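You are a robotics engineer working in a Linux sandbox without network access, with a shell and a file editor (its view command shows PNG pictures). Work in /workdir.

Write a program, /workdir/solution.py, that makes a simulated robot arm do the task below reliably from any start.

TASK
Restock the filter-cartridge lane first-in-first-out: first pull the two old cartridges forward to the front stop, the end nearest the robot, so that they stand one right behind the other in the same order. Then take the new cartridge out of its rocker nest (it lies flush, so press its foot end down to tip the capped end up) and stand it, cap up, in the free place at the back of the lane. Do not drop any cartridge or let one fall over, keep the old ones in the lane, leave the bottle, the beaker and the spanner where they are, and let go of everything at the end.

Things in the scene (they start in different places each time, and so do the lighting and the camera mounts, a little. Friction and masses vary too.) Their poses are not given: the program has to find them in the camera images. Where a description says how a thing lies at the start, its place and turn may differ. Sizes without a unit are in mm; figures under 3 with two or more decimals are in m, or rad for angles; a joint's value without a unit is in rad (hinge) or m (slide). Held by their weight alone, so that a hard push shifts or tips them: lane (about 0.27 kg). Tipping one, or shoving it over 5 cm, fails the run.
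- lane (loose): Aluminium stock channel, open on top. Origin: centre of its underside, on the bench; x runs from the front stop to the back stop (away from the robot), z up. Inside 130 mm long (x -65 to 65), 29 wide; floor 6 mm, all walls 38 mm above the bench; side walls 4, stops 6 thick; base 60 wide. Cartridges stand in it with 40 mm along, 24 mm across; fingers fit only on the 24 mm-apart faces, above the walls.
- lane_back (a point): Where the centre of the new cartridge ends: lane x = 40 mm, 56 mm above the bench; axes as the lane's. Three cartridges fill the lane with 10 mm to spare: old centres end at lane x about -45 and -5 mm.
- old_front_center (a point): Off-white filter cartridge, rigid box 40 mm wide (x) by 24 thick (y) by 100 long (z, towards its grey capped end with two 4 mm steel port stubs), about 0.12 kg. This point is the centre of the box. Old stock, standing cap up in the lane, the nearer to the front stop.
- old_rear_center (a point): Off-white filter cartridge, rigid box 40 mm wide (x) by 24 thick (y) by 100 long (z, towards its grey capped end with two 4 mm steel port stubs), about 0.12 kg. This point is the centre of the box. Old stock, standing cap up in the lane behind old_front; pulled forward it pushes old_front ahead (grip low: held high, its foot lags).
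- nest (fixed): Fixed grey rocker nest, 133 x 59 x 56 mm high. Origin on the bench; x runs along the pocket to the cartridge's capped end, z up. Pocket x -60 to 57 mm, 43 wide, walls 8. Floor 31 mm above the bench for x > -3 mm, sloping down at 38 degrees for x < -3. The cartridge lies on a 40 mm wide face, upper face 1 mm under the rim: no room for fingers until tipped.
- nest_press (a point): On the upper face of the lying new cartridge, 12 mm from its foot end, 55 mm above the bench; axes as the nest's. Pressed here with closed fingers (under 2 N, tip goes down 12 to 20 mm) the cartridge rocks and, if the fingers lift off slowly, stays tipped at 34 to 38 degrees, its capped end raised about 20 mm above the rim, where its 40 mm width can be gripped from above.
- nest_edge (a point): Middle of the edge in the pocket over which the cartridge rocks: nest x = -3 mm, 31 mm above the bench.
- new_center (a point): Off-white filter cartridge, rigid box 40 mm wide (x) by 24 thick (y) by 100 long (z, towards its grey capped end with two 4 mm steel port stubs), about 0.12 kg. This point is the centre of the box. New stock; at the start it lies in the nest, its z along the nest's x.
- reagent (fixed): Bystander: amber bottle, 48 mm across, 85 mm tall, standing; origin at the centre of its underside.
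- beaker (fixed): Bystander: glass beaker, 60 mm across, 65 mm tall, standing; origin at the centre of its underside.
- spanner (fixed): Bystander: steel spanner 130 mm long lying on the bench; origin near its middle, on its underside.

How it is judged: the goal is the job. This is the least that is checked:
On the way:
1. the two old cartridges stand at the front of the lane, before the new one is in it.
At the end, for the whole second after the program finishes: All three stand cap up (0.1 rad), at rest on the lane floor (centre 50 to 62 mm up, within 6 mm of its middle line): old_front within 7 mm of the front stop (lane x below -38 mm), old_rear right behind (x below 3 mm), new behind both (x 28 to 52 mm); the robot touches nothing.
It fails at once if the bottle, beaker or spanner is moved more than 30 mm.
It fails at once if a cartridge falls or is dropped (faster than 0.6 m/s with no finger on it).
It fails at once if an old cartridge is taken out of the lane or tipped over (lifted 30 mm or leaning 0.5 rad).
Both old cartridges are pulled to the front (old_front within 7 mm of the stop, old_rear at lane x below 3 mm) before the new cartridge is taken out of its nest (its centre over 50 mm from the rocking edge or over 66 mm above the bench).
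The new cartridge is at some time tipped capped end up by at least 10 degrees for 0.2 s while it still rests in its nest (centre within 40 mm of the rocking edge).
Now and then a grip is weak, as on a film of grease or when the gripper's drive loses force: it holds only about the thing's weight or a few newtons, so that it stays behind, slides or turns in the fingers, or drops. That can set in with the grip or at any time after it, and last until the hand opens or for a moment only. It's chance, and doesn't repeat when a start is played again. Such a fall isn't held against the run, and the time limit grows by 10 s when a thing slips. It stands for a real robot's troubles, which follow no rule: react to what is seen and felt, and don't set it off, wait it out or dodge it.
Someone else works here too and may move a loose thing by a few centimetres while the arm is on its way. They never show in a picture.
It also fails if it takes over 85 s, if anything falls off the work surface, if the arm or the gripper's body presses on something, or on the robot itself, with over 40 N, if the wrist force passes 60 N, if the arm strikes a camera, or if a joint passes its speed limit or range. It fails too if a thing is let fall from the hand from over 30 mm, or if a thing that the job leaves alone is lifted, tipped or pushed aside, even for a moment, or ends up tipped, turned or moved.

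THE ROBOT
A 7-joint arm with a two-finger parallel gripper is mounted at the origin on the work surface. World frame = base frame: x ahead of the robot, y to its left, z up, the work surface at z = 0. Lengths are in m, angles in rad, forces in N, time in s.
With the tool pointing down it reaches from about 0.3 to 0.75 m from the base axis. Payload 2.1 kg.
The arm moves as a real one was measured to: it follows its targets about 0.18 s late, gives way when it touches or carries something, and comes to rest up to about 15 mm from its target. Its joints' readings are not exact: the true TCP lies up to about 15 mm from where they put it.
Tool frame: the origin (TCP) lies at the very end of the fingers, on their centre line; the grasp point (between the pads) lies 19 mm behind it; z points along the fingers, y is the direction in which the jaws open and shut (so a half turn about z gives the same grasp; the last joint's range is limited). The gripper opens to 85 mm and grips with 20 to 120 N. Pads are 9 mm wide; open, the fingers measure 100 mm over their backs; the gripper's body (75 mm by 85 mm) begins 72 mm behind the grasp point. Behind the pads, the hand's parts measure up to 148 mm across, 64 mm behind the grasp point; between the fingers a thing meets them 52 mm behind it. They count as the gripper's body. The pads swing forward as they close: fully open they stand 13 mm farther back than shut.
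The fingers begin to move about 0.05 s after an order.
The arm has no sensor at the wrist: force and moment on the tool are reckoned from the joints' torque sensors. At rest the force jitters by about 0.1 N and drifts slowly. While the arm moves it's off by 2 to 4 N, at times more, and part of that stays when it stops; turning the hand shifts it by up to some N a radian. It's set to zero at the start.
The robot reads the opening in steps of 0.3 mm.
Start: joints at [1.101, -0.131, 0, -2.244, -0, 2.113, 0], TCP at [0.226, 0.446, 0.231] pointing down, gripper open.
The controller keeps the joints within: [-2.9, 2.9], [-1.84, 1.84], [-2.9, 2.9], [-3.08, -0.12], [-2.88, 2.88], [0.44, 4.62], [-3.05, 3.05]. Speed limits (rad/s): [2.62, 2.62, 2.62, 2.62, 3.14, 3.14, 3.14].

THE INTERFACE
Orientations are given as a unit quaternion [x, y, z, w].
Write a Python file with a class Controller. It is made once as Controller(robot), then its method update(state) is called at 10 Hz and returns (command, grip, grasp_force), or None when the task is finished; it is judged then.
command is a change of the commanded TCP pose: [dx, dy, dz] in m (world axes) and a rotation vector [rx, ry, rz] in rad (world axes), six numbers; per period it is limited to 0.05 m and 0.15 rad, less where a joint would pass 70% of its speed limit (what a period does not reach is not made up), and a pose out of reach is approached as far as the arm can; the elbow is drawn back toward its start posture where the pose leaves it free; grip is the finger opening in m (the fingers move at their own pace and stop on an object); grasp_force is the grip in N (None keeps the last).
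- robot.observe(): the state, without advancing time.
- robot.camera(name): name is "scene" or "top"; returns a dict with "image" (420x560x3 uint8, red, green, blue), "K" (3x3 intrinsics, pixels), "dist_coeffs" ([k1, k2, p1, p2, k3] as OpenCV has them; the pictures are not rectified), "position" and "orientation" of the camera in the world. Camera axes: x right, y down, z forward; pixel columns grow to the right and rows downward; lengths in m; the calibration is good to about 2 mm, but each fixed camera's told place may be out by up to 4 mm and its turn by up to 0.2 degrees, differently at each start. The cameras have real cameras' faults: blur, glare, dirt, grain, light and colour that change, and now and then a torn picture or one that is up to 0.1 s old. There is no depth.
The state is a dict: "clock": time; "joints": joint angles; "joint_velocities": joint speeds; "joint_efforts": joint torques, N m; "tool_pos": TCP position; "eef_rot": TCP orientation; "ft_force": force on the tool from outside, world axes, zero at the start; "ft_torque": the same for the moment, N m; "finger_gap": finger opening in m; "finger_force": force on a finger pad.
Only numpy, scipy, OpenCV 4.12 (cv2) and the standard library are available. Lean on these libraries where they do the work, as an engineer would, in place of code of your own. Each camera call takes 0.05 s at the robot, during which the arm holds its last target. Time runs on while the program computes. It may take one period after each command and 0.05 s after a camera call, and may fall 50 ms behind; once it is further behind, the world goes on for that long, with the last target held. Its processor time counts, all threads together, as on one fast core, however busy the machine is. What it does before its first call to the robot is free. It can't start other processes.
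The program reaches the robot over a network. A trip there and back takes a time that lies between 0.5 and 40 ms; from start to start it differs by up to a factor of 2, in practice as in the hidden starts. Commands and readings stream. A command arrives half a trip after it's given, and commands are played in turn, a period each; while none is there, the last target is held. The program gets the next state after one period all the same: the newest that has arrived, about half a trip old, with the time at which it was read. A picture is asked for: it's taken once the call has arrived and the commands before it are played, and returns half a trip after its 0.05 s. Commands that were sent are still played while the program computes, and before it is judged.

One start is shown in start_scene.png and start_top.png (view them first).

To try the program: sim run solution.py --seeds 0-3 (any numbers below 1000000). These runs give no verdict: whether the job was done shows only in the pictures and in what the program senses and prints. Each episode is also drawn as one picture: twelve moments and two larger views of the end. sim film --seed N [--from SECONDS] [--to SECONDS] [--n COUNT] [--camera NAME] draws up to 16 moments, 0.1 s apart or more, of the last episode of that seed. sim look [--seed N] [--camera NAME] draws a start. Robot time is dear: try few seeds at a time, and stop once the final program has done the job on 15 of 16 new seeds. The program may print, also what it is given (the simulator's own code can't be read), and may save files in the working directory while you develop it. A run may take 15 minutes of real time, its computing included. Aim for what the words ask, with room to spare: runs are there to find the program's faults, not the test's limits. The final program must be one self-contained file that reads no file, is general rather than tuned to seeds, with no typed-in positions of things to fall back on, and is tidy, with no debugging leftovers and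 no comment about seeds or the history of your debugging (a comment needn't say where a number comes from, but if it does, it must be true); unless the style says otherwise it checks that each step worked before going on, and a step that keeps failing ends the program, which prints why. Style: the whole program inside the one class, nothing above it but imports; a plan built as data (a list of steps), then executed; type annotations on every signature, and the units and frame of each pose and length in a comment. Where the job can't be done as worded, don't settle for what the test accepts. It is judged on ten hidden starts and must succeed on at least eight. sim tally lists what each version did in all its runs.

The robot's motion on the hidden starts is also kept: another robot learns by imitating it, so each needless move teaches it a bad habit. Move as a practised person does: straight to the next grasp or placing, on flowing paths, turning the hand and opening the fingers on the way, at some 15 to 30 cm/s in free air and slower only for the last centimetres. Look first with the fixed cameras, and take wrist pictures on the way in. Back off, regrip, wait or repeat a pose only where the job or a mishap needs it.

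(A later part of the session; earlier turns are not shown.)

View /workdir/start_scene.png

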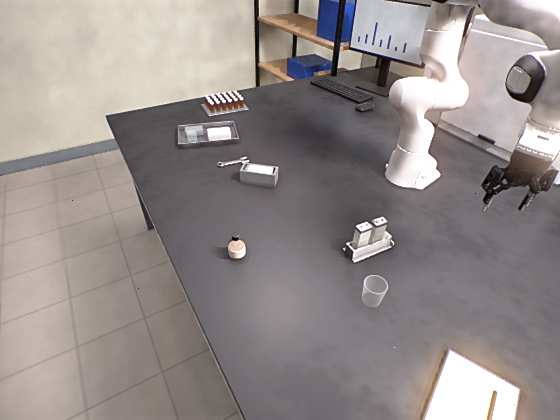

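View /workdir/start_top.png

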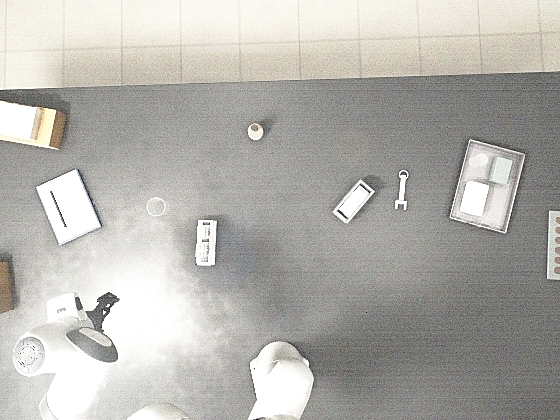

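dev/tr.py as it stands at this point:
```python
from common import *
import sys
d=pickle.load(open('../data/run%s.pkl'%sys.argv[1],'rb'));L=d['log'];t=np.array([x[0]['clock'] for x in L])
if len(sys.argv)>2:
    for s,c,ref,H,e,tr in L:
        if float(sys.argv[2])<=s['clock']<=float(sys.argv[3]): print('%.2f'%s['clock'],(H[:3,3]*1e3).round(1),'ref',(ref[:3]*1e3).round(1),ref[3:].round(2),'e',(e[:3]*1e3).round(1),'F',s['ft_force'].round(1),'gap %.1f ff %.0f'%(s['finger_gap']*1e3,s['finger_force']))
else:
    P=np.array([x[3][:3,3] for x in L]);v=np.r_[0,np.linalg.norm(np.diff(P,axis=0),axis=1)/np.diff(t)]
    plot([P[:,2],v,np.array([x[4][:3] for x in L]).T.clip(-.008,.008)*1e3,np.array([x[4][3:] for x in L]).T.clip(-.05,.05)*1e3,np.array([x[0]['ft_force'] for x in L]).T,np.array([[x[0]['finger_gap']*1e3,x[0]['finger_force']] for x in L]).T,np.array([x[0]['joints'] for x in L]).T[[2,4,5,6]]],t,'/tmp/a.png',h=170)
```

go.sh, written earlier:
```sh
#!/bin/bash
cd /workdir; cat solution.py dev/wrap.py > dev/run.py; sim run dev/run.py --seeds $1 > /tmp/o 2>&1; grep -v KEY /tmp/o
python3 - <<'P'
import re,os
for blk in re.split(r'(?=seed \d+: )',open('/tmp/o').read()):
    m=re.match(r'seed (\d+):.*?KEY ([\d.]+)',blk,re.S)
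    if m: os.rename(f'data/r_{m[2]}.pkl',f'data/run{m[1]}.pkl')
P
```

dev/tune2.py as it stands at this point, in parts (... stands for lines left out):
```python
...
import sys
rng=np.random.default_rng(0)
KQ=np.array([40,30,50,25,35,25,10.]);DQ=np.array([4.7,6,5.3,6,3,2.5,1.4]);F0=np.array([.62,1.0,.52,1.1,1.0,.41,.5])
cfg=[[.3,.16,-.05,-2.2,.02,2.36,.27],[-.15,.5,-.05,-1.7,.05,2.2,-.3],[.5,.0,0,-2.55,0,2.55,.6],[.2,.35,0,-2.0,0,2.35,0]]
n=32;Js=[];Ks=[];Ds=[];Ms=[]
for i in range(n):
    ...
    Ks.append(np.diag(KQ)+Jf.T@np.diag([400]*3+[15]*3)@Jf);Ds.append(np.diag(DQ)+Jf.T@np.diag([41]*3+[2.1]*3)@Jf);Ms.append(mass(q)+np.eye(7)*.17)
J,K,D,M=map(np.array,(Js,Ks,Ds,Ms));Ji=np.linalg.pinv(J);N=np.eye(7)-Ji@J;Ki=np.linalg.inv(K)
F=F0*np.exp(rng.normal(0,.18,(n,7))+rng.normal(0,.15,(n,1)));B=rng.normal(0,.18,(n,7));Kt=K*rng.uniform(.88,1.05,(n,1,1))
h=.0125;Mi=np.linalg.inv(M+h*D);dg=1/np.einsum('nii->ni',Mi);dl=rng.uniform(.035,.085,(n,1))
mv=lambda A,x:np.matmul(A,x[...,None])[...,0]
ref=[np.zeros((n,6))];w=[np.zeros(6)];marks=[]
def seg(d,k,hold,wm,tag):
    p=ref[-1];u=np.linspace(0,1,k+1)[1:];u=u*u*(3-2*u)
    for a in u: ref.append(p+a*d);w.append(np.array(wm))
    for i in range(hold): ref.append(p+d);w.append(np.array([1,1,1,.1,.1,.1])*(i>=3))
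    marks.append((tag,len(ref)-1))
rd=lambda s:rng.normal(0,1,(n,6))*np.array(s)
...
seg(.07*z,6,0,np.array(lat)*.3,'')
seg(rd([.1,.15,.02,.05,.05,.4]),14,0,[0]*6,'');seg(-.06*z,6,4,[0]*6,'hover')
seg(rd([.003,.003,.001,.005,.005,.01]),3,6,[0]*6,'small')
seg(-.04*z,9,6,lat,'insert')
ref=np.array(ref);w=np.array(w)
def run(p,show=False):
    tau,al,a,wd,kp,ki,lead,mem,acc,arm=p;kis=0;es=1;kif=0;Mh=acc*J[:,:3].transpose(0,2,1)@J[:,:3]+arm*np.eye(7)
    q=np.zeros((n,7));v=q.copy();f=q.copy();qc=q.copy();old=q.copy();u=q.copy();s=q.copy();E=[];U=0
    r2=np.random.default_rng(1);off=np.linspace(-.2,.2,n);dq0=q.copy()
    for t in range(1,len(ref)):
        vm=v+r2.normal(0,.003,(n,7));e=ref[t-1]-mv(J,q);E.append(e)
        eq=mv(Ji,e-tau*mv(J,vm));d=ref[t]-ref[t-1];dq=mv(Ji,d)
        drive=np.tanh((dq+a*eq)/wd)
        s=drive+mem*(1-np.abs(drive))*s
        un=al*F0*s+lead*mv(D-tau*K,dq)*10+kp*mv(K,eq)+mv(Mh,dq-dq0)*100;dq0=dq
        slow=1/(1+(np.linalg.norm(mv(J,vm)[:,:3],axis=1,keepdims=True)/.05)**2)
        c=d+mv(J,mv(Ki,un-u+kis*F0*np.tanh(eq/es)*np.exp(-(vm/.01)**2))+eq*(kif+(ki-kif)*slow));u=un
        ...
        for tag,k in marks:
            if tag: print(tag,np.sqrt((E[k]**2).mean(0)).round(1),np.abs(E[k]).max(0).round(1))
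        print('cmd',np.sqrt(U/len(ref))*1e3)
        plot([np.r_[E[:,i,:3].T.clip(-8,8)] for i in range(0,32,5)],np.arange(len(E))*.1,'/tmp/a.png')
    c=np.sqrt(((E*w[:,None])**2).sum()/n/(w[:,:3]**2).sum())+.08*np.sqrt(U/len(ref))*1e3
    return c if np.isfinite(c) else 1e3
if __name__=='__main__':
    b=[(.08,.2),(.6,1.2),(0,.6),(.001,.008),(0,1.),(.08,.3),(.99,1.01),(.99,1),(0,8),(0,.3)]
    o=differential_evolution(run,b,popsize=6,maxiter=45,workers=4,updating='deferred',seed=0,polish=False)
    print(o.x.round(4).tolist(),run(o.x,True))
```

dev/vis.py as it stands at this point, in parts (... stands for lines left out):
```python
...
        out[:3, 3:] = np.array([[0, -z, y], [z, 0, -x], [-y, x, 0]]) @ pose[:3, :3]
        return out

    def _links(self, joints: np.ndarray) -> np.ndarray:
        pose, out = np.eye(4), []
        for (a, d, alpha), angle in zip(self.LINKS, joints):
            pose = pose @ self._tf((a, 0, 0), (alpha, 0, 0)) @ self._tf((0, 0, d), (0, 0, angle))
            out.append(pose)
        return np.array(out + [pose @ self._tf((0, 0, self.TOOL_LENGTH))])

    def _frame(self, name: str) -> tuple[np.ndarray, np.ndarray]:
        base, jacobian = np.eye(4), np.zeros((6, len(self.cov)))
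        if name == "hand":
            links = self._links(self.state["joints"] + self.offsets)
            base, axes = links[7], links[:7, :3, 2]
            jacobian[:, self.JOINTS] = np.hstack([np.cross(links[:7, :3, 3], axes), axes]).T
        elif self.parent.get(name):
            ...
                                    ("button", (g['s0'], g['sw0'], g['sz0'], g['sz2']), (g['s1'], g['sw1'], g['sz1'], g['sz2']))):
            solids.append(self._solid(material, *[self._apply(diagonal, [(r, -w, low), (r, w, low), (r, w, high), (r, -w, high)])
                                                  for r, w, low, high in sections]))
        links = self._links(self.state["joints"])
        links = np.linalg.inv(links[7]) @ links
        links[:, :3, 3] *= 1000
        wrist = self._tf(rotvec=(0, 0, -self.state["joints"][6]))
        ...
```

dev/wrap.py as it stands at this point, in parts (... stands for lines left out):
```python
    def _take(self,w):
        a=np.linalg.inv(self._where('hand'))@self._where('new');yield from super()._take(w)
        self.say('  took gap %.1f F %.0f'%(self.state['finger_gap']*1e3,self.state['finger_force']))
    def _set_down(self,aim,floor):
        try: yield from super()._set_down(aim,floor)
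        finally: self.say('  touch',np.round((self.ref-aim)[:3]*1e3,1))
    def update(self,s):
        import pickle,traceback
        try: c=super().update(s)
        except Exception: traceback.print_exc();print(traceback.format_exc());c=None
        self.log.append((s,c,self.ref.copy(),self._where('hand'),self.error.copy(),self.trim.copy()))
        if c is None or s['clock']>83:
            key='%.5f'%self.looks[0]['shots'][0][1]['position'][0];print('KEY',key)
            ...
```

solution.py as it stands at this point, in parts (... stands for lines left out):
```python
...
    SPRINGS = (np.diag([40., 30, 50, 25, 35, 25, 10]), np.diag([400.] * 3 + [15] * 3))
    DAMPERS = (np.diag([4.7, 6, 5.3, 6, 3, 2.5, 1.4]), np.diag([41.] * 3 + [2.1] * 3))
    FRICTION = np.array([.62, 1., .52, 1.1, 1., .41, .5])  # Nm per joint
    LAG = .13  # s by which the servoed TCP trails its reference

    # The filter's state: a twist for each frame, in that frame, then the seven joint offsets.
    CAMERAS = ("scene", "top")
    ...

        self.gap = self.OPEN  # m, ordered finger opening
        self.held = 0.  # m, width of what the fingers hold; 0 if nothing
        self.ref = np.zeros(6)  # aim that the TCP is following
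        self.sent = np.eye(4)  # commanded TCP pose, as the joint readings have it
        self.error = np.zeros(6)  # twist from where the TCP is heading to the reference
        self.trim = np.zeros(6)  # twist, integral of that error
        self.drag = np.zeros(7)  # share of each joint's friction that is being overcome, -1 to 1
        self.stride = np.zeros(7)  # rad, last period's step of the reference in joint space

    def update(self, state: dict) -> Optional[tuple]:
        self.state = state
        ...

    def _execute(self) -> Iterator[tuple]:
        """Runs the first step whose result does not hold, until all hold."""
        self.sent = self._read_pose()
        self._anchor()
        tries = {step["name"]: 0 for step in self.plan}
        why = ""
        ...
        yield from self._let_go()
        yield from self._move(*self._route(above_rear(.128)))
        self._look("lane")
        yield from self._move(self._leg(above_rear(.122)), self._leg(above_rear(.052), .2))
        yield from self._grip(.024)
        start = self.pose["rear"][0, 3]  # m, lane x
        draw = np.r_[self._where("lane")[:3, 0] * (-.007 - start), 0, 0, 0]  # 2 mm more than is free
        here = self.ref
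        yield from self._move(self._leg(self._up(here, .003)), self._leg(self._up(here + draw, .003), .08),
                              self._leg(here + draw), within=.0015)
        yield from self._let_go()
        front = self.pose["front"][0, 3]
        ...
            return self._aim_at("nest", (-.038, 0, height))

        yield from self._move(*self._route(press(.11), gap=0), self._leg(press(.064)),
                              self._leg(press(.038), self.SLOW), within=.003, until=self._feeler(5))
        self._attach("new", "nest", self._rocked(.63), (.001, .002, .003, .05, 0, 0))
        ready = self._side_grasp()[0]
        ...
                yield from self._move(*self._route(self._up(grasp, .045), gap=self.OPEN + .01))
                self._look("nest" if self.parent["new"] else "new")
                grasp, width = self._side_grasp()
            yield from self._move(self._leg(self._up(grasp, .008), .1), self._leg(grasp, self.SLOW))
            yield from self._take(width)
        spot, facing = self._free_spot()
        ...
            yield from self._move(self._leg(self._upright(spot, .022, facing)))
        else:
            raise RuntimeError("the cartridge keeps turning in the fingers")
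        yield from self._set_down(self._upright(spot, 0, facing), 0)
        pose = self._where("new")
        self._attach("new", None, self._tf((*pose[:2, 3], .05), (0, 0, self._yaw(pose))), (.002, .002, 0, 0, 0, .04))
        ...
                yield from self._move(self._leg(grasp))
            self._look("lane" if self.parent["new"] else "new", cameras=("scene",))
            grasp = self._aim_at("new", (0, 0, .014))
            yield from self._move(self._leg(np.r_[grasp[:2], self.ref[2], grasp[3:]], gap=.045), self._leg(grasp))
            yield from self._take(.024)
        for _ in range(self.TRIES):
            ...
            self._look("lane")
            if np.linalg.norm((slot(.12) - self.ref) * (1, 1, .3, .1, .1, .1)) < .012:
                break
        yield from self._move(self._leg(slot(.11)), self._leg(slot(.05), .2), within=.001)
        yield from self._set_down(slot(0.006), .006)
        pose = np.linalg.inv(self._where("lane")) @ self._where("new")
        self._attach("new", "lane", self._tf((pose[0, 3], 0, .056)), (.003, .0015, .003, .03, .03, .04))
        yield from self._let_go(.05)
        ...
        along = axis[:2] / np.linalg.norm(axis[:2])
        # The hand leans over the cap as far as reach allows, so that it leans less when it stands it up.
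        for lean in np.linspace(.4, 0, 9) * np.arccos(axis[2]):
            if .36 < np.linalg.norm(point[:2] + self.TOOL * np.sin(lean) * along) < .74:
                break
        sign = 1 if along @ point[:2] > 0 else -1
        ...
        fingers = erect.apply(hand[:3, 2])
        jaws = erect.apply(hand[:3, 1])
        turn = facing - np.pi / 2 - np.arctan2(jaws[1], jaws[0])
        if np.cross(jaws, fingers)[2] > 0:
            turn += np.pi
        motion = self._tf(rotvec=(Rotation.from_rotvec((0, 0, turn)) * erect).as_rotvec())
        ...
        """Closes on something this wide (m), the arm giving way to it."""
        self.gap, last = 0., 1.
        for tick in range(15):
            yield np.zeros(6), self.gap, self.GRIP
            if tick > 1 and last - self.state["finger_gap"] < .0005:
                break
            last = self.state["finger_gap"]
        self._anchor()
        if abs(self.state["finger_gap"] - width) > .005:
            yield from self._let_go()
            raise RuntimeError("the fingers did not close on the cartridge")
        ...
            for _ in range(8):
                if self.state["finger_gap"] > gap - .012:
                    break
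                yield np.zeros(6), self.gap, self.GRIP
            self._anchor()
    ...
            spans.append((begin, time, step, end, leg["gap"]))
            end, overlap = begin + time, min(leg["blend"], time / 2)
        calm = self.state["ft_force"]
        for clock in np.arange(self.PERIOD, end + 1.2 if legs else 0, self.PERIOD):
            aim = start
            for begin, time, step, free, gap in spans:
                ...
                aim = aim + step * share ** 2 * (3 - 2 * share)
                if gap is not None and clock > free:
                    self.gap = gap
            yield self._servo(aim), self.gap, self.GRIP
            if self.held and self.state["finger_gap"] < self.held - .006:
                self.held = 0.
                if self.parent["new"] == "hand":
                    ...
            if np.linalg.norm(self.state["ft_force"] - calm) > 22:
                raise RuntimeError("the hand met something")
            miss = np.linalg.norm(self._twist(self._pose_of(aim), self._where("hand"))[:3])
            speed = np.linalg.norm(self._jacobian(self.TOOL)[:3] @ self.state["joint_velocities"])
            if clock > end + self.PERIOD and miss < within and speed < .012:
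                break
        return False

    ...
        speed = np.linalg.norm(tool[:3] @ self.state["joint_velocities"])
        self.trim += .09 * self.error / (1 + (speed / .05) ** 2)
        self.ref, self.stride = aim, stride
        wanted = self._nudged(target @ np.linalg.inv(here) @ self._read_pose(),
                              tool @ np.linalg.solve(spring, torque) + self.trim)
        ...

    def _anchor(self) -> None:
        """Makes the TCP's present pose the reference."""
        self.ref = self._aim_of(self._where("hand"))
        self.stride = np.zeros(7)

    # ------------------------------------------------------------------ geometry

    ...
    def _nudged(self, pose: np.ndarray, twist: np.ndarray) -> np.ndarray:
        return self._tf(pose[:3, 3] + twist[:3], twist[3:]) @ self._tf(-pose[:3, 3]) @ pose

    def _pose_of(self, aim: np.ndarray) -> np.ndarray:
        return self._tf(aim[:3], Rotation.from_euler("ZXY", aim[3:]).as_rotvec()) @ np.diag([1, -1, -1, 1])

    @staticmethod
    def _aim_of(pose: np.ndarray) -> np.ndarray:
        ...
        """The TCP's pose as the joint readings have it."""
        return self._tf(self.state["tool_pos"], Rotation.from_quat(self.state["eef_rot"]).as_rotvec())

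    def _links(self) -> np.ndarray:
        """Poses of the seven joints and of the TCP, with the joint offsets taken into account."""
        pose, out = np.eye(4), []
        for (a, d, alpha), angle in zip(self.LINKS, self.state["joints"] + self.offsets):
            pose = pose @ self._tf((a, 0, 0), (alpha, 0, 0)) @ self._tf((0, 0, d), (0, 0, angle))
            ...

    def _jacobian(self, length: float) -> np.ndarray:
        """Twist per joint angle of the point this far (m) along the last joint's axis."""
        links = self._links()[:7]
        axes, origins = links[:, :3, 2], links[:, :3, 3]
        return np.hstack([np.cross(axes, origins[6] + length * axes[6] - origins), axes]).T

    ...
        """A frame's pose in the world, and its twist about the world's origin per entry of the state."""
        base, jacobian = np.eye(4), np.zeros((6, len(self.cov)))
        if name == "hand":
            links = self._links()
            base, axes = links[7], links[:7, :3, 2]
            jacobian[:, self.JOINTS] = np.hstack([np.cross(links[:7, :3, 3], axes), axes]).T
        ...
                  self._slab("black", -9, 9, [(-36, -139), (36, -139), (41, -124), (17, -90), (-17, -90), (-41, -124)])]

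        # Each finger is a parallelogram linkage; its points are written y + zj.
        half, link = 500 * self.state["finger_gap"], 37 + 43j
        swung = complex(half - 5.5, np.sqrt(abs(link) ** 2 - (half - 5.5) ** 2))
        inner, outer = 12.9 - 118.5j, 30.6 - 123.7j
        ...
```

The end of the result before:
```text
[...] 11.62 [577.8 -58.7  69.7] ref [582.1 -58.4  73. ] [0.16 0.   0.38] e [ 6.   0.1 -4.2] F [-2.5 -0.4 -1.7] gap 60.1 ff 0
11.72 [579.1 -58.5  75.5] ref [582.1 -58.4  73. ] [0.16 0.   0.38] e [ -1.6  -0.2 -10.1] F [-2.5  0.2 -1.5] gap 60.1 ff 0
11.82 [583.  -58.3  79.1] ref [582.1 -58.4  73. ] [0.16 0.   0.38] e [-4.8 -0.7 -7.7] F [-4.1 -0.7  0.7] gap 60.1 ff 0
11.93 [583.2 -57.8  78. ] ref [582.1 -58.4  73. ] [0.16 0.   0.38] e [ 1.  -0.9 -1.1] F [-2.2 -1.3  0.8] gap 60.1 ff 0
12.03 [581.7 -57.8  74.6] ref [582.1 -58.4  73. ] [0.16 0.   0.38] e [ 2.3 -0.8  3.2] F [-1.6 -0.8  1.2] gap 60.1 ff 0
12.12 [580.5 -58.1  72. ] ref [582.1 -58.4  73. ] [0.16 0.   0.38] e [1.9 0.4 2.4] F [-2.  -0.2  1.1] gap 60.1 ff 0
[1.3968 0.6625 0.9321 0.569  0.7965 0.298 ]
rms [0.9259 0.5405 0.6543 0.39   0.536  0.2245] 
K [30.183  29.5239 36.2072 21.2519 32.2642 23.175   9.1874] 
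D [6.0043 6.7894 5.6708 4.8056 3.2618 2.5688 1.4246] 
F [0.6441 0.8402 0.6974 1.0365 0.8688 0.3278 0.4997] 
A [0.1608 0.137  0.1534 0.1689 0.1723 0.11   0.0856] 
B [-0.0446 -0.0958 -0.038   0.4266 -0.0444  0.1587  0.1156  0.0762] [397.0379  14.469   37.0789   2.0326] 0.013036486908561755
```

```bash
cd /workdir/dev; python3 - <<'E'
s=open('tune2.py').read()
s=s.replace("[.2,.35,0,-2.0,0,2.35,0]]","[.2,.35,0,-2.0,0,2.35,0],[0,.55,0,-1.5,0,1.8,0],[.3,.75,0,-1.3,0,2.05,.3],[0,.45,0,-1.9,-.7,2.2,2.0],[.5,.1,0,-2.4,0,2.5,.6]]").replace("cfg[i%4]","cfg[i%8]").replace("n=32","n=48").replace("range(0,32,5)","range(0,48,7)")
s=s.replace("rng.uniform(.035,.085","rng.uniform(.05,.095")
s=s.replace("tau,al,a,wd,kp,ki,lead,mem,acc,arm=p;","tau,al,a,wd,kp,ki,beta,tl,acc,arm=p;lead=mem=1;")
s=s.replace("eq=mv(Ji,e-tau*mv(J,vm));","eq=mv(Ji,e-tau*mv(J,vm))-beta*dq0;").replace("mv(D-tau*K,dq)","mv(D-tl*K,dq)")
s=s.replace("(.99,1.01),(.99,1),(0,8),(0,.3)]","(0,1.5),(.05,.25),(0,8),(0,.5)]").replace("(.08,.2),(.6,1.2)","(.04,.25),(.6,1.2)").replace("(.08,.3),(0,1.5)","(.06,.3),(0,1.5)").replace("maxiter=45","maxiter=70")
s=s.replace("seg(-.04*z,9,6,lat,'insert')","seg(-.04*z,9,6,lat,'insert')\nseg(.025*z,7,0,lat,'');seg(.03*x+.3*np.array([0,0,0,0,1,0])+.01*z,8,6,[0,.5,.5,0,0,0],'lean')")
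s=s.replace("w.append(np.array([1,1,1,.1,.1,.1])*(i>=3))","w.append(np.array([1,1,1,.1,.1,.1])*(1 if i>=3 else .5*(i==2)))")
s=s.replace("    o=diff","    print(run([.13,1,.27,.0054,.47,.09,0,.13,2.8,.27],True))\n    o=diff")
open('tune3.py','w').write(s)
E
OMP_NUM_THREADS=1 OPENBLAS_NUM_THREADS=1 python3 tune3.py
```

```text
long [1.  0.7 0.6 2.4 2.3 4. ] [ 2.2  1.7  1.3  5.7  5.  10. ]
down [0.7 0.6 0.8 1.5 2.2 2.8] [1.9 1.5 1.8 4.4 6.6 7.8]
pull [0.8 0.5 0.5 1.4 1.8 3. ] [1.5 1.  1.4 4.1 4.1 9.2]
hover [1.  0.7 0.6 2.1 2.9 2.2] [3.  1.2 1.5 6.7 6.5 6.2]
small [0.6 0.6 0.5 2.2 1.5 2.2] [2.3 1.3 1.3 4.7 4.3 6.1]
insert [0.5 0.3 0.6 1.1 1.3 1.6] [1.  1.3 1.5 3.6 2.6 4.5]
lean [1.1 0.7 1.5 1.8 2.7 2.5] [3.  1.5 2.8 5.  7.1 6.6]
cmd 1.7969657741137903
1.0444371030902937
long [0.5 0.6 0.4 2.2 1.6 3.2] [1.6 1.6 1.1 6.5 4.2 8.3]
down [0.6 0.6 0.7 1.8 1.4 2.1] [1.5 1.6 2.1 5.9 3.5 5.3]
pull [0.4 0.3 0.3 1.  1.2 2.1] [1.1 0.9 1.  2.3 3.  5.8]
hover [0.5 0.5 0.9 2.  1.9 2. ] [1.4 1.6 1.8 6.  4.4 7.6]
small [0.4 0.6 0.4 1.7 1.3 1.9] [1.6 1.5 0.8 3.2 5.4 5. ]
insert [0.3 0.2 0.4 0.9 0.8 1.1] [0.7 0.8 0.9 2.9 2.2 3.6]
lean [0.5 0.4 0.5 1.2 2.  2. ] [1.4 1.4 1.6 3.3 6.2 4.7]
cmd 1.5710871256818548
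[0.0899, 0.9935, 0.3277, 0.0045, 0.5852, 0.1648, 1.0489, 0.1142, 2.5518, 0.1292] 0.8481068035490155
```

```bash
cd /workdir; cat > dev/ed.py <<'E'
class Ed:
    def __init__(s,p='/workdir/solution.py'): s.p=p;s.t=open(p).read()
    def rep(s,a,b):
        assert s.t.count(a)==1,(s.t.count(a),a);s.t=s.t.replace(a,b)
    def fn(s,name,new):
        import re
        m=re.search(r'(    @staticmethod\n)?    def %s\(.*?(?=\n    def |\n    @|\n    # ---|\Z)'%name,s.t,re.S);assert m,name
        s.t=s.t[:m.start()]+new.lstrip('\n')+s.t[m.end():]
    def save(s): open(s.p,'w').write(s.t);compile(s.t,'x','exec')
E
cd dev; python3 - <<'E'
from ed import Ed
e=Ed()
e.rep("    LAG = .13  # s by which the servoed TCP trails its reference\n","")
e.rep('''        self.ref = np.zeros(6)  # aim that the TCP is following
''','''        self.ref = np.zeros(6)  # aim that the TCP is following
        self.past = np.zeros(6)  # the reference a period earlier
''')
e.rep('''        self.error = np.zeros(6)  # twist from where the TCP is heading to the reference
        self.trim = np.zeros(6)  # twist, integral of that error
''','''        self.error = np.zeros(6)  # twist by which the TCP falls short of the reference, its normal lag aside
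        self.trim = np.zeros(7)  # rad, integral of that error in joint space
''')
e.rep('''        self.stride = np.zeros(7)  # rad, last period's step of the reference in joint space
''','')
e.rep("        self.sent = self._read_pose()\n",'        self.sent = self._links(self.state["joints"])[7]\n')
e.fn('_read_pose','');e.t=e.t.replace("\n\n\n    def _links","\n\n    def _links")
e.fn('_servo','''
    def _servo(self, aim: np.ndarray) -> tuple:
        """The order that makes the true TCP follow an aim despite the arm's lag, give and friction."""
        joints, rates = self.state["joints"] + self.offsets, self.state["joint_velocities"]
        due = self._reach(self.past, joints + .09 * rates)
        last = self._reach(self.ref, due)
        goal = self._reach(aim, last)
        miss, stride = due - joints - .09 * rates, goal - last
        tool, flange = self._jacobian(goal, self.TOOL), self._jacobian(goal, self.FLANGE)
        spring, damper = (joint + flange.T @ end @ flange for joint, end in (self.SPRINGS, self.DAMPERS))
        inertia = 2.5 * tool[:3].T @ tool[:3] + .13 * np.eye(7)
        urge = np.tanh((stride + .33 * miss) / .0045)
        self.drag = urge + (1 - np.abs(urge)) * self.drag
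        torque = (self.FRICTION * self.drag + .55 * spring @ miss + (damper - .115 * spring) @ stride / self.PERIOD
                  + inertia @ (stride - last + due) / self.PERIOD ** 2)
        self.trim += .16 * miss / (1 + np.sum((tool @ rates * (20, 20, 20, 4, 4, 4)) ** 2))
        self.past, self.ref, self.error = self.ref, aim, tool @ miss
        wanted = self._links(goal - self.offsets + np.linalg.solve(spring, torque) + self.trim)[7]
        command = self._twist(wanted, self.sent)
        command /= max(1, np.linalg.norm(command[:3]) / .049, np.linalg.norm(command[3:]) / .148)
        self.sent = self._tf(self.sent[:3, 3] + command[:3], command[3:]) @ self._tf(-self.sent[:3, 3]) @ self.sent
        return command, self.gap, self.GRIP
''')
e.fn('_nudged','');e.t=e.t.replace("\n\n\n    def _pose_of","\n\n    def _pose_of")
e.rep('''        self.ref = self._aim_of(self._where("hand"))
        self.stride = np.zeros(7)
''','''        self.ref = self.past = self._aim_of(self._where("hand"))
''')
e.fn('_links','''
    def _links(self, joints: np.ndarray) -> np.ndarray:
        """Poses of the seven joints and of the TCP."""
        pose, out = np.eye(4), []
        for (a, d, alpha), angle in zip(self.LINKS, joints):
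            pose = pose @ self._tf((a, 0, 0), (alpha, 0, 0)) @ self._tf((0, 0, d), (0, 0, angle))
            out.append(pose)
        return np.array(out + [pose @ self._tf((0, 0, self.TOOL))])
''')
e.fn('_jacobian','''
    def _jacobian(self, joints: np.ndarray, length: float) -> np.ndarray:
        """Twist per joint angle of the point this far (m) along the last joint's axis."""
        links = self._links(joints)[:7]
        axes, origins = links[:, :3, 2], links[:, :3, 3]
        return np.hstack([np.cross(axes, origins[6] + length * axes[6] - origins), axes]).T

    def _reach(self, aim: np.ndarray, joints: np.ndarray) -> np.ndarray:
        """The true joint angles, nearest to the given ones, that put the TCP at an aim."""
        pose = self._pose_of(aim) @ np.linalg.inv(self.pose["hand"])
        for _ in range(3):
            tool = self._jacobian(joints, self.TOOL)
            joints = joints + tool.T @ np.linalg.solve(tool @ tool.T + 2e-4 * np.eye(6),
                                                       self._twist(pose, self._links(joints)[7]))
        return joints
''')
e.rep("            links = self._links()\n",'            links = self._links(self.state["joints"] + self.offsets)\n')
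e.rep("        links = self._links()\n",'        links = self._links(self.state["joints"])\n')
e.rep("yield self._servo(aim), self.gap, self.GRIP","yield self._servo(aim)")
e.t=e.t.replace("yield np.zeros(6), self.gap, self.GRIP","yield self._servo(self.ref)")
e.rep('''            speed = np.linalg.norm(self._jacobian(self.TOOL)[:3] @ self.state["joint_velocities"])
            if clock > end + self.PERIOD and miss < within and speed < .012:
''','''            if clock > end and miss < within and np.linalg.norm(self._velocity()) < 6 * within:
''')
e.rep("end + 1.2 if legs","end + .9 if legs")
e.fn('_feeler','''
    def _velocity(self) -> np.ndarray:
        """Of the TCP, m/s."""
        return self._jacobian(self.state["joints"], self.TOOL)[:3] @ self.state["joint_velocities"]

    def _feeler(self) -> Callable[[], bool]:
        """A test for the hand being held up from below on its way down."""
        seen: list[float] = []

        def touched() -> bool:
            sinking = self._velocity()[2] < -.008
            if seen or sinking:
                seen.append(self.state["ft_force"][2])
            if len(seen) < 3:
                return False
            push = seen[-1] - np.median(seen[-9:-2])
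            return push > 9 or push > 2.5 and not sinking and self.error[2] < -.002
        return touched
''')
e.rep("within=.003, until=self._feeler(5))","within=.004, until=self._feeler())")
e.rep("press(.038), self.SLOW","press(.039), self.SLOW")
e.fn('_set_down','''
    def _set_down(self, aim: np.ndarray, *approach: dict) -> Iterator[tuple]:
        """Lowers the held cartridge, by way of some legs, until it is felt to rest; the aim is where it should."""
        if not (yield from self._move(*approach, self._leg(self._up(aim, .004), self.SLOW),
                                      self._leg(self._up(aim, -.014), .025), until=self._feeler())):
            raise RuntimeError("no floor was felt under the cartridge")
''')
e.rep("self._set_down(self._upright(spot, 0, facing), 0)","self._set_down(self._upright(spot, 0, facing))")
e.rep('''        yield from self._move(self._leg(slot(.11)), self._leg(slot(.05), .2), within=.001)
        yield from self._set_down(slot(0.006), .006)
''','''        yield from self._set_down(slot(.006), self._leg(slot(.112)), self._leg(slot(.047), .15))
        if self.ref[2] > slot(.026)[2]:
            raise RuntimeError("the cartridge caught on the lane")
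''')
e.rep("np.cross(jaws, fingers)[2] > 0","np.cross(jaws, fingers)[2] < 0")
e.rep("along) < .74","along) < .71")
e.rep('abs(self.state["finger_gap"] - width) > .005','not -.007 < self.state["finger_gap"] - width < .003')
e.rep('self.held - .006','self.held - .009')
e.rep('half, link = 500 * self.state["finger_gap"], 37','half, link = 500 * (self.held or self.state["finger_gap"]), 37')
e.rep("self._leg(above_rear(.052), .2))","self._leg(above_rear(.046), .2), within=.004)")
e.rep("self._leg(here + draw), within=.0015)","self._leg(here + draw), within=.0035)")
e.rep("self._leg(grasp, self.SLOW))","self._leg(grasp, self.SLOW), within=.004)")
e.rep("gap=.045), self._leg(grasp))","gap=.045), self._leg(grasp),\n                                  within=.004)")
e.save()
w=Ed('wrap.py');w.rep("aim,floor):","aim,*floor):");w.rep("_set_down(aim,floor)","_set_down(aim,*floor)")
w.rep("        self.log.append(","        if self.held and s['finger_force']<40 and not getattr(self,'wk',0):self.say('  WEAK',round(s['finger_force'],1))\n        self.wk=self.held and s['finger_force']<40\n        self.log.append(");w.save()
E
./go.sh 2-5; python3 tr.py 2
```

View /tmp/a.png

```text
seed 2: ran (30.64 s, 0.94 s of it while the program computed)
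  peaks (forces smoothed over 0.04 s; joint_speed as a share of its limit): {'wrist_N': 9.59, 'joint_speed': 0.61}
  printed:
    0.0 STEP find the lane and the nest
    0.1   look ['hand', 'lane', 'nest'] hand [-5.5, -0.2, -4.4] dlane [564.7, -92.9] old [-14.0, -0.4] [40.2, 0.1] new nest [-0.6, -0.3, 43.0] d [-0.6, -0.3, 43.0, 1209.2, 1209.2, 1209.2] up 1.57
    0.1 STEP pull the old cartridges to the front
    4.9   look ['hand', 'lane'] hand [-5.3, 10.6, -4.6] dlane [-3.9, -2.4] old [-13.9, -0.5] [40.2, -0.0] new nest [-0.6, -0.3, 43.0] d [-0.0, -0.0, 0.0, 0.0, 0.0, 0.0] up 1.57
    8.2   look ['hand', 'lane'] hand [-6.0, 9.6, -3.9] dlane [-0.0, 0.6] old [-46.0, -0.3] [-5.9, 0.1] new nest [-0.6, -0.3, 43.0] d [-0.0, -0.0, 0.0, 0.0, 0.0, 0.0] up 1.57
    8.2 STEP tip the new cartridge up
    12.6   look ['hand', 'nest'] hand [-10.0, 8.2, -4.2] dlane [0.4, 0.5] old [-46.0, -0.3] [-5.9, 0.0] new nest [-9.3, 0.2, 41.2] d [-1.7, 0.2, -1.3, -0.0, -12.0, 0.0] up 0.93
    12.6 STEP stand it on the bench
    14.1   took gap 36.3 F 80
    17.9   look ['hand'] hand [-5.6, 6.1, -2.6] dlane [-0.1, 0.4] old [-46.0, -0.3] [-5.9, 0.0] new hand [-24.1, 0.0, 20.9] d [-0.1, 0.0, -0.3, 1.2, -16.0, 3.1] up 0.08
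    19.0   touch [ 5.8 -2.2 -0.5]
    19.3 STEP set it into the back of the lane
    22.3   look ['hand', 'new'] hand [-10.3, 5.3, -3.0] dlane [-0.2, -0.4] old [-46.0, -0.3] [-5.9, 0.0] new None [486.3, 148.2, 50.0] d [1.4, 1.6, 0.0, 0.0, 0.0, -26.6] up 0.00
    Mishap while trying to set it into the back of the lane: the hand met something.
    22.6 STEP set it into the back of the lane
    Mishap while trying to set it into the back of the lane: the hand met something.
    22.9 STEP set it into the back of the lane
    24.7   search ('new',) 0.58
    24.7   look ['hand', 'new'] hand [-10.2, 5.5, -3.4] dlane [0.0, -0.1] old [-46.0, -0.3] [-5.9, 0.0] new None [458.0, 112.9, 50.0] d [-28.3, -35.3, -0.0, 0.0, 0.0, -92.5] up 0.00
    Mishap while trying to set it into the back of the lane: the fingers did not close on the cartridge.
    27.3 STEP set it into the back of the lane
    28.0   look ['hand', 'new'] hand [-10.6, 5.0, -2.9] dlane [-0.0, -0.1] old [-46.0, -0.3] [-5.9, 0.0] new None [458.7, 113.9, 50.0] d [0.7, 1.1, 0.0, 0.0, 0.0, -62.7] up 0.00
    Mishap while trying to set it into the back of the lane: the fingers did not close on the cartridge.
    Stopped: could not set it into the back of the lane: the fingers did not close on the cartridge.
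seed 3: ran (27.72 s, 1.12 s of it while the program computed)
  peaks (forces smoothed over 0.04 s; joint_speed as a share of its limit): {'wrist_N': 5.05, 'joint_speed': 0.59}
  printed:
    0.0 STEP find the lane and the nest
    0.1   look ['hand', 'lane', 'nest'] hand [-5.9, -0.9, -4.7] dlane [569.0, 218.2] old [-14.2, 0.7] [34.6, -0.3] new nest [-0.4, 0.1, 43.0] d [-0.4, 0.1, 43.0, 1209.2, 1209.2, 1209.2] up 1.57
    0.1 STEP pull the old cartridges to the front
    3.5   look ['hand', 'lane'] hand [-8.7, 5.8, -4.8] dlane [-2.2, -1.4] old [-14.2, 0.7] [34.7, 0.0] new nest [-0.4, 0.1, 43.0] d [-0.0, 0.0, 0.0, 0.0, 0.0, 0.0] up 1.57
    6.8   look ['hand', 'lane'] hand [-9.3, 4.4, -3.8] dlane [0.1, -0.2] old [-45.0, 0.0] [-5.7, 1.1] new nest [-0.4, 0.1, 43.0] d [-0.0, 0.0, 0.0, 0.0, 0.0, 0.0] up 1.57
    6.8 STEP tip the new cartridge up
    12.1   look ['hand', 'nest'] hand [-4.1, 9.5, -3.2] dlane [-0.1, 0.2] old [-45.0, 0.0] [-5.7, 1.1] new nest [-9.3, 0.3, 40.2] d [-1.7, 0.3, -2.3, -0.0, -15.2, 0.0] up 0.93
    12.1 STEP stand it on the bench
    13.5   took gap 36.5 F 81
    17.1   look ['hand'] hand [-5.1, 7.6, -0.6] dlane [0.2, 0.9] old [-45.0, 0.0] [-5.7, 1.1] new hand [-21.8, -0.0, 26.2] d [-2.2, -0.0, 0.1, 0.3, -25.4, 0.7] up 0.03
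    18.1   touch [-0.9 -0.4 -1.3]
    18.4 STEP set it into the back of the lane
    20.7   look ['hand', 'new'] hand [-7.6, 7.5, -3.1] dlane [-0.1, -0.0] old [-45.0, 0.0] [-5.7, 1.0] new None [609.6, 100.6, 50.0] d [0.5, 1.0, 0.0, 0.0, 0.0, -5.4] up 0.00
    21.5   took gap 22.0 F 79
    23.4   look ['hand', 'lane'] hand [-8.1, 6.4, -3.7] dlane [0.0, -0.1] old [-45.9, 2.1] [-5.9, 1.0] new hand [0.8, 0.1, 14.8] d [0.7, 0.1, 0.1, -0.8, -8.7, -0.4] up 0.01
    25.3   touch [ 0.1  0.1 -0.4]
    26.4   look ['hand', 'lane'] hand [-8.2, 6.3, -3.7] dlane [-0.0, -0.3] old [-45.7, 2.4] [-5.8, 0.9] new lane [39.2, 0.3, 54.6] d [-0.3, 0.3, -1.4, 9.3, 0.6, 9.3] up 0.01
    The lane is restocked.
seed 4: ran (36.03 s, 1.26 s of it while the program computed)
  peaks (forces smoothed over 0.04 s; joint_speed as a share of its limit): {'wrist_N': 9.79, 'joint_speed': 0.59}
  printed:
    0.0 STEP find the lane and the nest
    0.1   look ['hand', 'lane', 'nest'] hand [-8.9, -0.5, -4.2] dlane [627.3, -174.5] old [-10.3, 1.0] [40.6, 0.8] new nest [0.6, -0.6, 43.0] d [0.6, -0.6, 43.0, 1209.2, 1209.2, 1209.2] up 1.57
    0.1 STEP pull the old cartridges to the front
    5.0   look ['hand', 'lane'] hand [-3.2, 11.2, -5.7] dlane [-0.5, -2.1] old [-10.1, 1.3] [40.7, 1.0] new nest [0.6, -0.6, 43.0] d [-0.0, -0.0, 0.0, 0.0, 0.0, 0.0] up 1.57
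    8.3   look ['hand', 'lane'] hand [-4.0, 10.4, -4.9] dlane [-0.0, -1.1] old [-44.6, 0.6] [-3.5, 0.6] new nest [0.5, -0.6, 43.0] d [-0.0, -0.0, 0.0, 0.0, 0.0, 0.0] up 1.57
    8.3 STEP tip the new cartridge up
    13.5   look ['hand', 'nest'] hand [-9.5, 7.7, -2.9] dlane [0.1, -0.0] old [-44.6, 0.6] [-3.5, 0.6] new nest [-9.6, 0.3, 40.4] d [-2.0, 0.3, -2.1, 0.0, 22.8, -0.0] up 0.96
    13.5 STEP stand it on the bench
    14.7   took gap 36.3 F 80
    18.9   look ['hand'] hand [-5.2, 9.3, -1.9] dlane [0.6, 0.4] old [-44.6, 0.6] [-3.5, 0.6] new hand [-23.7, 0.0, 28.5] d [-3.2, 0.0, 1.9, 0.2, -26.2, 0.1] up 0.04
    19.9   touch [-1.  1. -2.]
    20.2 STEP set it into the back of the lane
    23.2   search ('new',) 0.40
    23.2   look ['hand', 'new'] hand [-7.6, 7.8, -5.1] dlane [0.3, -0.2] old [-44.6, 0.6] [-3.5, 0.6] new None [640.6, 82.3, 50.0] d [1.7, 1.4, -0.0, 0.0, 0.0, -301.0] up 0.00
    24.4   took gap 23.6 F 72
    26.8   look ['hand', 'lane'] hand [-2.5, 10.8, -5.6] dlane [-0.6, -0.5] old [-44.5, 1.2] [-3.6, 1.3] new hand [1.9, -0.0, 16.1] d [0.7, -0.0, 1.8, -0.0, -16.9, -0.3] up 0.02
    28.1   touch [-0.1  1.1 29.3]
    Mishap while trying to set it into the back of the lane: the cartridge caught on the lane.
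    28.1 STEP set it into the back of the lane
    29.1   look ['hand', 'lane'] hand [-2.4, 10.5, -5.6] dlane [-0.2, -0.3] old [-44.4, 1.6] [-3.6, 1.5] new hand [1.5, -0.0, 16.2] d [-0.3, 0.0, 0.1, -0.0, -5.7, -0.3] up 0.01
    30.3   touch [ 0.5  0.2 29.4]
    Mishap while trying to set it into the back of the lane: the cartridge caught on the lane.
    30.3 STEP set it into the back of the lane
    31.5   look ['hand', 'lane'] hand [-2.6, 11.0, -5.8] dlane [-0.2, -0.3] old [-44.4, 2.0] [-3.6, 1.9] new hand [1.2, -0.0, 16.1] d [-0.3, 0.0, -0.1, 0.0, -5.4, -0.3] up 0.01
    32.6   touch [ 0.8 -0.1 29.6]
    Mishap while trying to set it into the back of the lane: the cartridge caught on the lane.
    32.6 STEP set it into the back of the lane
    33.6   look ['hand', 'lane'] hand [-2.7, 11.0, -5.8] dlane [-0.1, -0.3] old [-44.3, 2.3] [-3.6, 2.1] new hand [1.0, -0.0, 16.1] d [-0.2, 0.0, -0.0, -0.0, -2.4, -0.2] up 0.00
    34.7   touch [ 0.8 -0.4 29.7]
    Mishap while trying to set it into the back of the lane: the cartridge caught on the lane.
    Stopped: could not set it into the back of the lane: the cartridge caught on the lane.
seed 5: ran (31.58 s, 1.23 s of it while the program computed)
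  peaks (forces smoothed over 0.04 s; joint_speed as a share of its limit): {'wrist_N': 7.23, 'joint_speed': 0.59}
  printed:
    0.0 STEP find the lane and the nest
    0.1   look ['hand', 'lane', 'nest'] hand [-7.7, -0.3, -3.9] dlane [463.2, 78.3] old [-10.5, -0.5] [43.0, -0.3] new nest [-0.7, -0.2, 43.0] d [-0.7, -0.2, 43.0, 1209.2, 1209.2, 1209.2] up 1.57
    0.1 STEP pull the old cartridges to the front
    3.4   look ['hand', 'lane'] hand [-6.3, 4.7, -3.7] dlane [0.4, -0.6] old [-10.2, -0.4] [43.0, -0.5] new nest [-0.7, -0.2, 43.0] d [-0.0, 0.0, 0.0, 0.0, 0.0, 0.0] up 1.57
    5.3   WEAK 25.3
    6.7   search ('front', 'rear') 0.38
    6.7   look ['hand', 'lane'] hand [-7.0, 3.3, -3.2] dlane [0.2, 0.3] old [-42.0, 0.3] [1.2, 0.0] new nest [-0.7, -0.2, 43.0] d [-0.0, -0.0, 0.0, 0.0, 0.0, 0.0] up 1.57
    6.7 STEP pull the old cartridges to the front
    8.2   look ['hand', 'lane'] hand [-7.0, 4.6, -3.3] dlane [-0.7, 0.2] old [-41.2, -0.2] [-0.1, 0.4] new nest [-0.7, -0.2, 43.0] d [-0.0, 0.0, 0.0, 0.0, 0.0, 0.0] up 1.57
    10.7   look ['hand', 'lane'] hand [-7.4, 3.6, -3.0] dlane [0.0, 0.0] old [-46.4, -0.2] [-5.0, 0.7] new nest [-0.7, -0.2, 43.0] d [-0.0, -0.0, 0.0, 0.0, 0.0, 0.0] up 1.57
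    10.7 STEP tip the new cartridge up
    15.0   look ['hand', 'nest'] hand [-3.4, 9.0, -1.8] dlane [-0.0, 0.1] old [-46.4, -0.2] [-5.0, 0.6] new nest [-8.0, 0.2, 40.7] d [-0.4, 0.2, -1.8, 0.0, 19.6, -0.0] up 0.96
    15.0 STEP stand it on the bench
    16.4   took gap 36.3 F 80
    20.7   look ['hand'] hand [-4.0, 8.6, -2.1] dlane [-0.6, 0.4] old [-46.3, -0.2] [-5.0, 0.7] new hand [-19.4, 0.1, 32.4] d [-3.0, 0.1, 3.3, -1.3, -34.0, 0.7] up 0.04
    21.8   touch [-0.5  0.5 -1. ]
    22.1 STEP set it into the back of the lane
    24.4   look ['hand', 'new'] hand [-7.3, 7.9, -4.8] dlane [-0.1, 0.2] old [-46.3, -0.2] [-5.0, 0.6] new None [620.7, 31.0, 50.0] d [1.2, 0.5, 0.0, 0.0, 0.0, -12.0] up 0.00
    25.3   took gap 21.8 F 79
    25.4   WEAK 30.9
    27.2   look ['hand', 'lane'] hand [-7.4, 6.9, -4.1] dlane [-0.1, -0.1] old [-45.8, -0.4] [-5.3, 0.7] new hand [2.9, 0.0, 16.4] d [3.3, 0.0, 1.7, -0.6, 5.5, 1.1] up 0.00
    29.1   touch [ 0.7 -0.  -0. ]
    30.2   look ['hand', 'lane'] hand [-7.8, 6.6, -3.7] dlane [-0.0, 0.1] old [-45.7, -0.5] [-5.3, 0.8] new lane [40.4, 0.2, 56.1] d [-0.2, 0.2, 0.1, -0.2, -4.8, -24.7] up 0.00
    The lane is restocked.
seed 2 drawn, picture: /workdir/pics/film_23_2.png
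seed 3 drawn, picture: /workdir/pics/film_23_3.png
seed 4 drawn, picture: /workdir/pics/film_23_4.png
seed 5 drawn, picture: /workdir/pics/film_23_5.png
4 run
```

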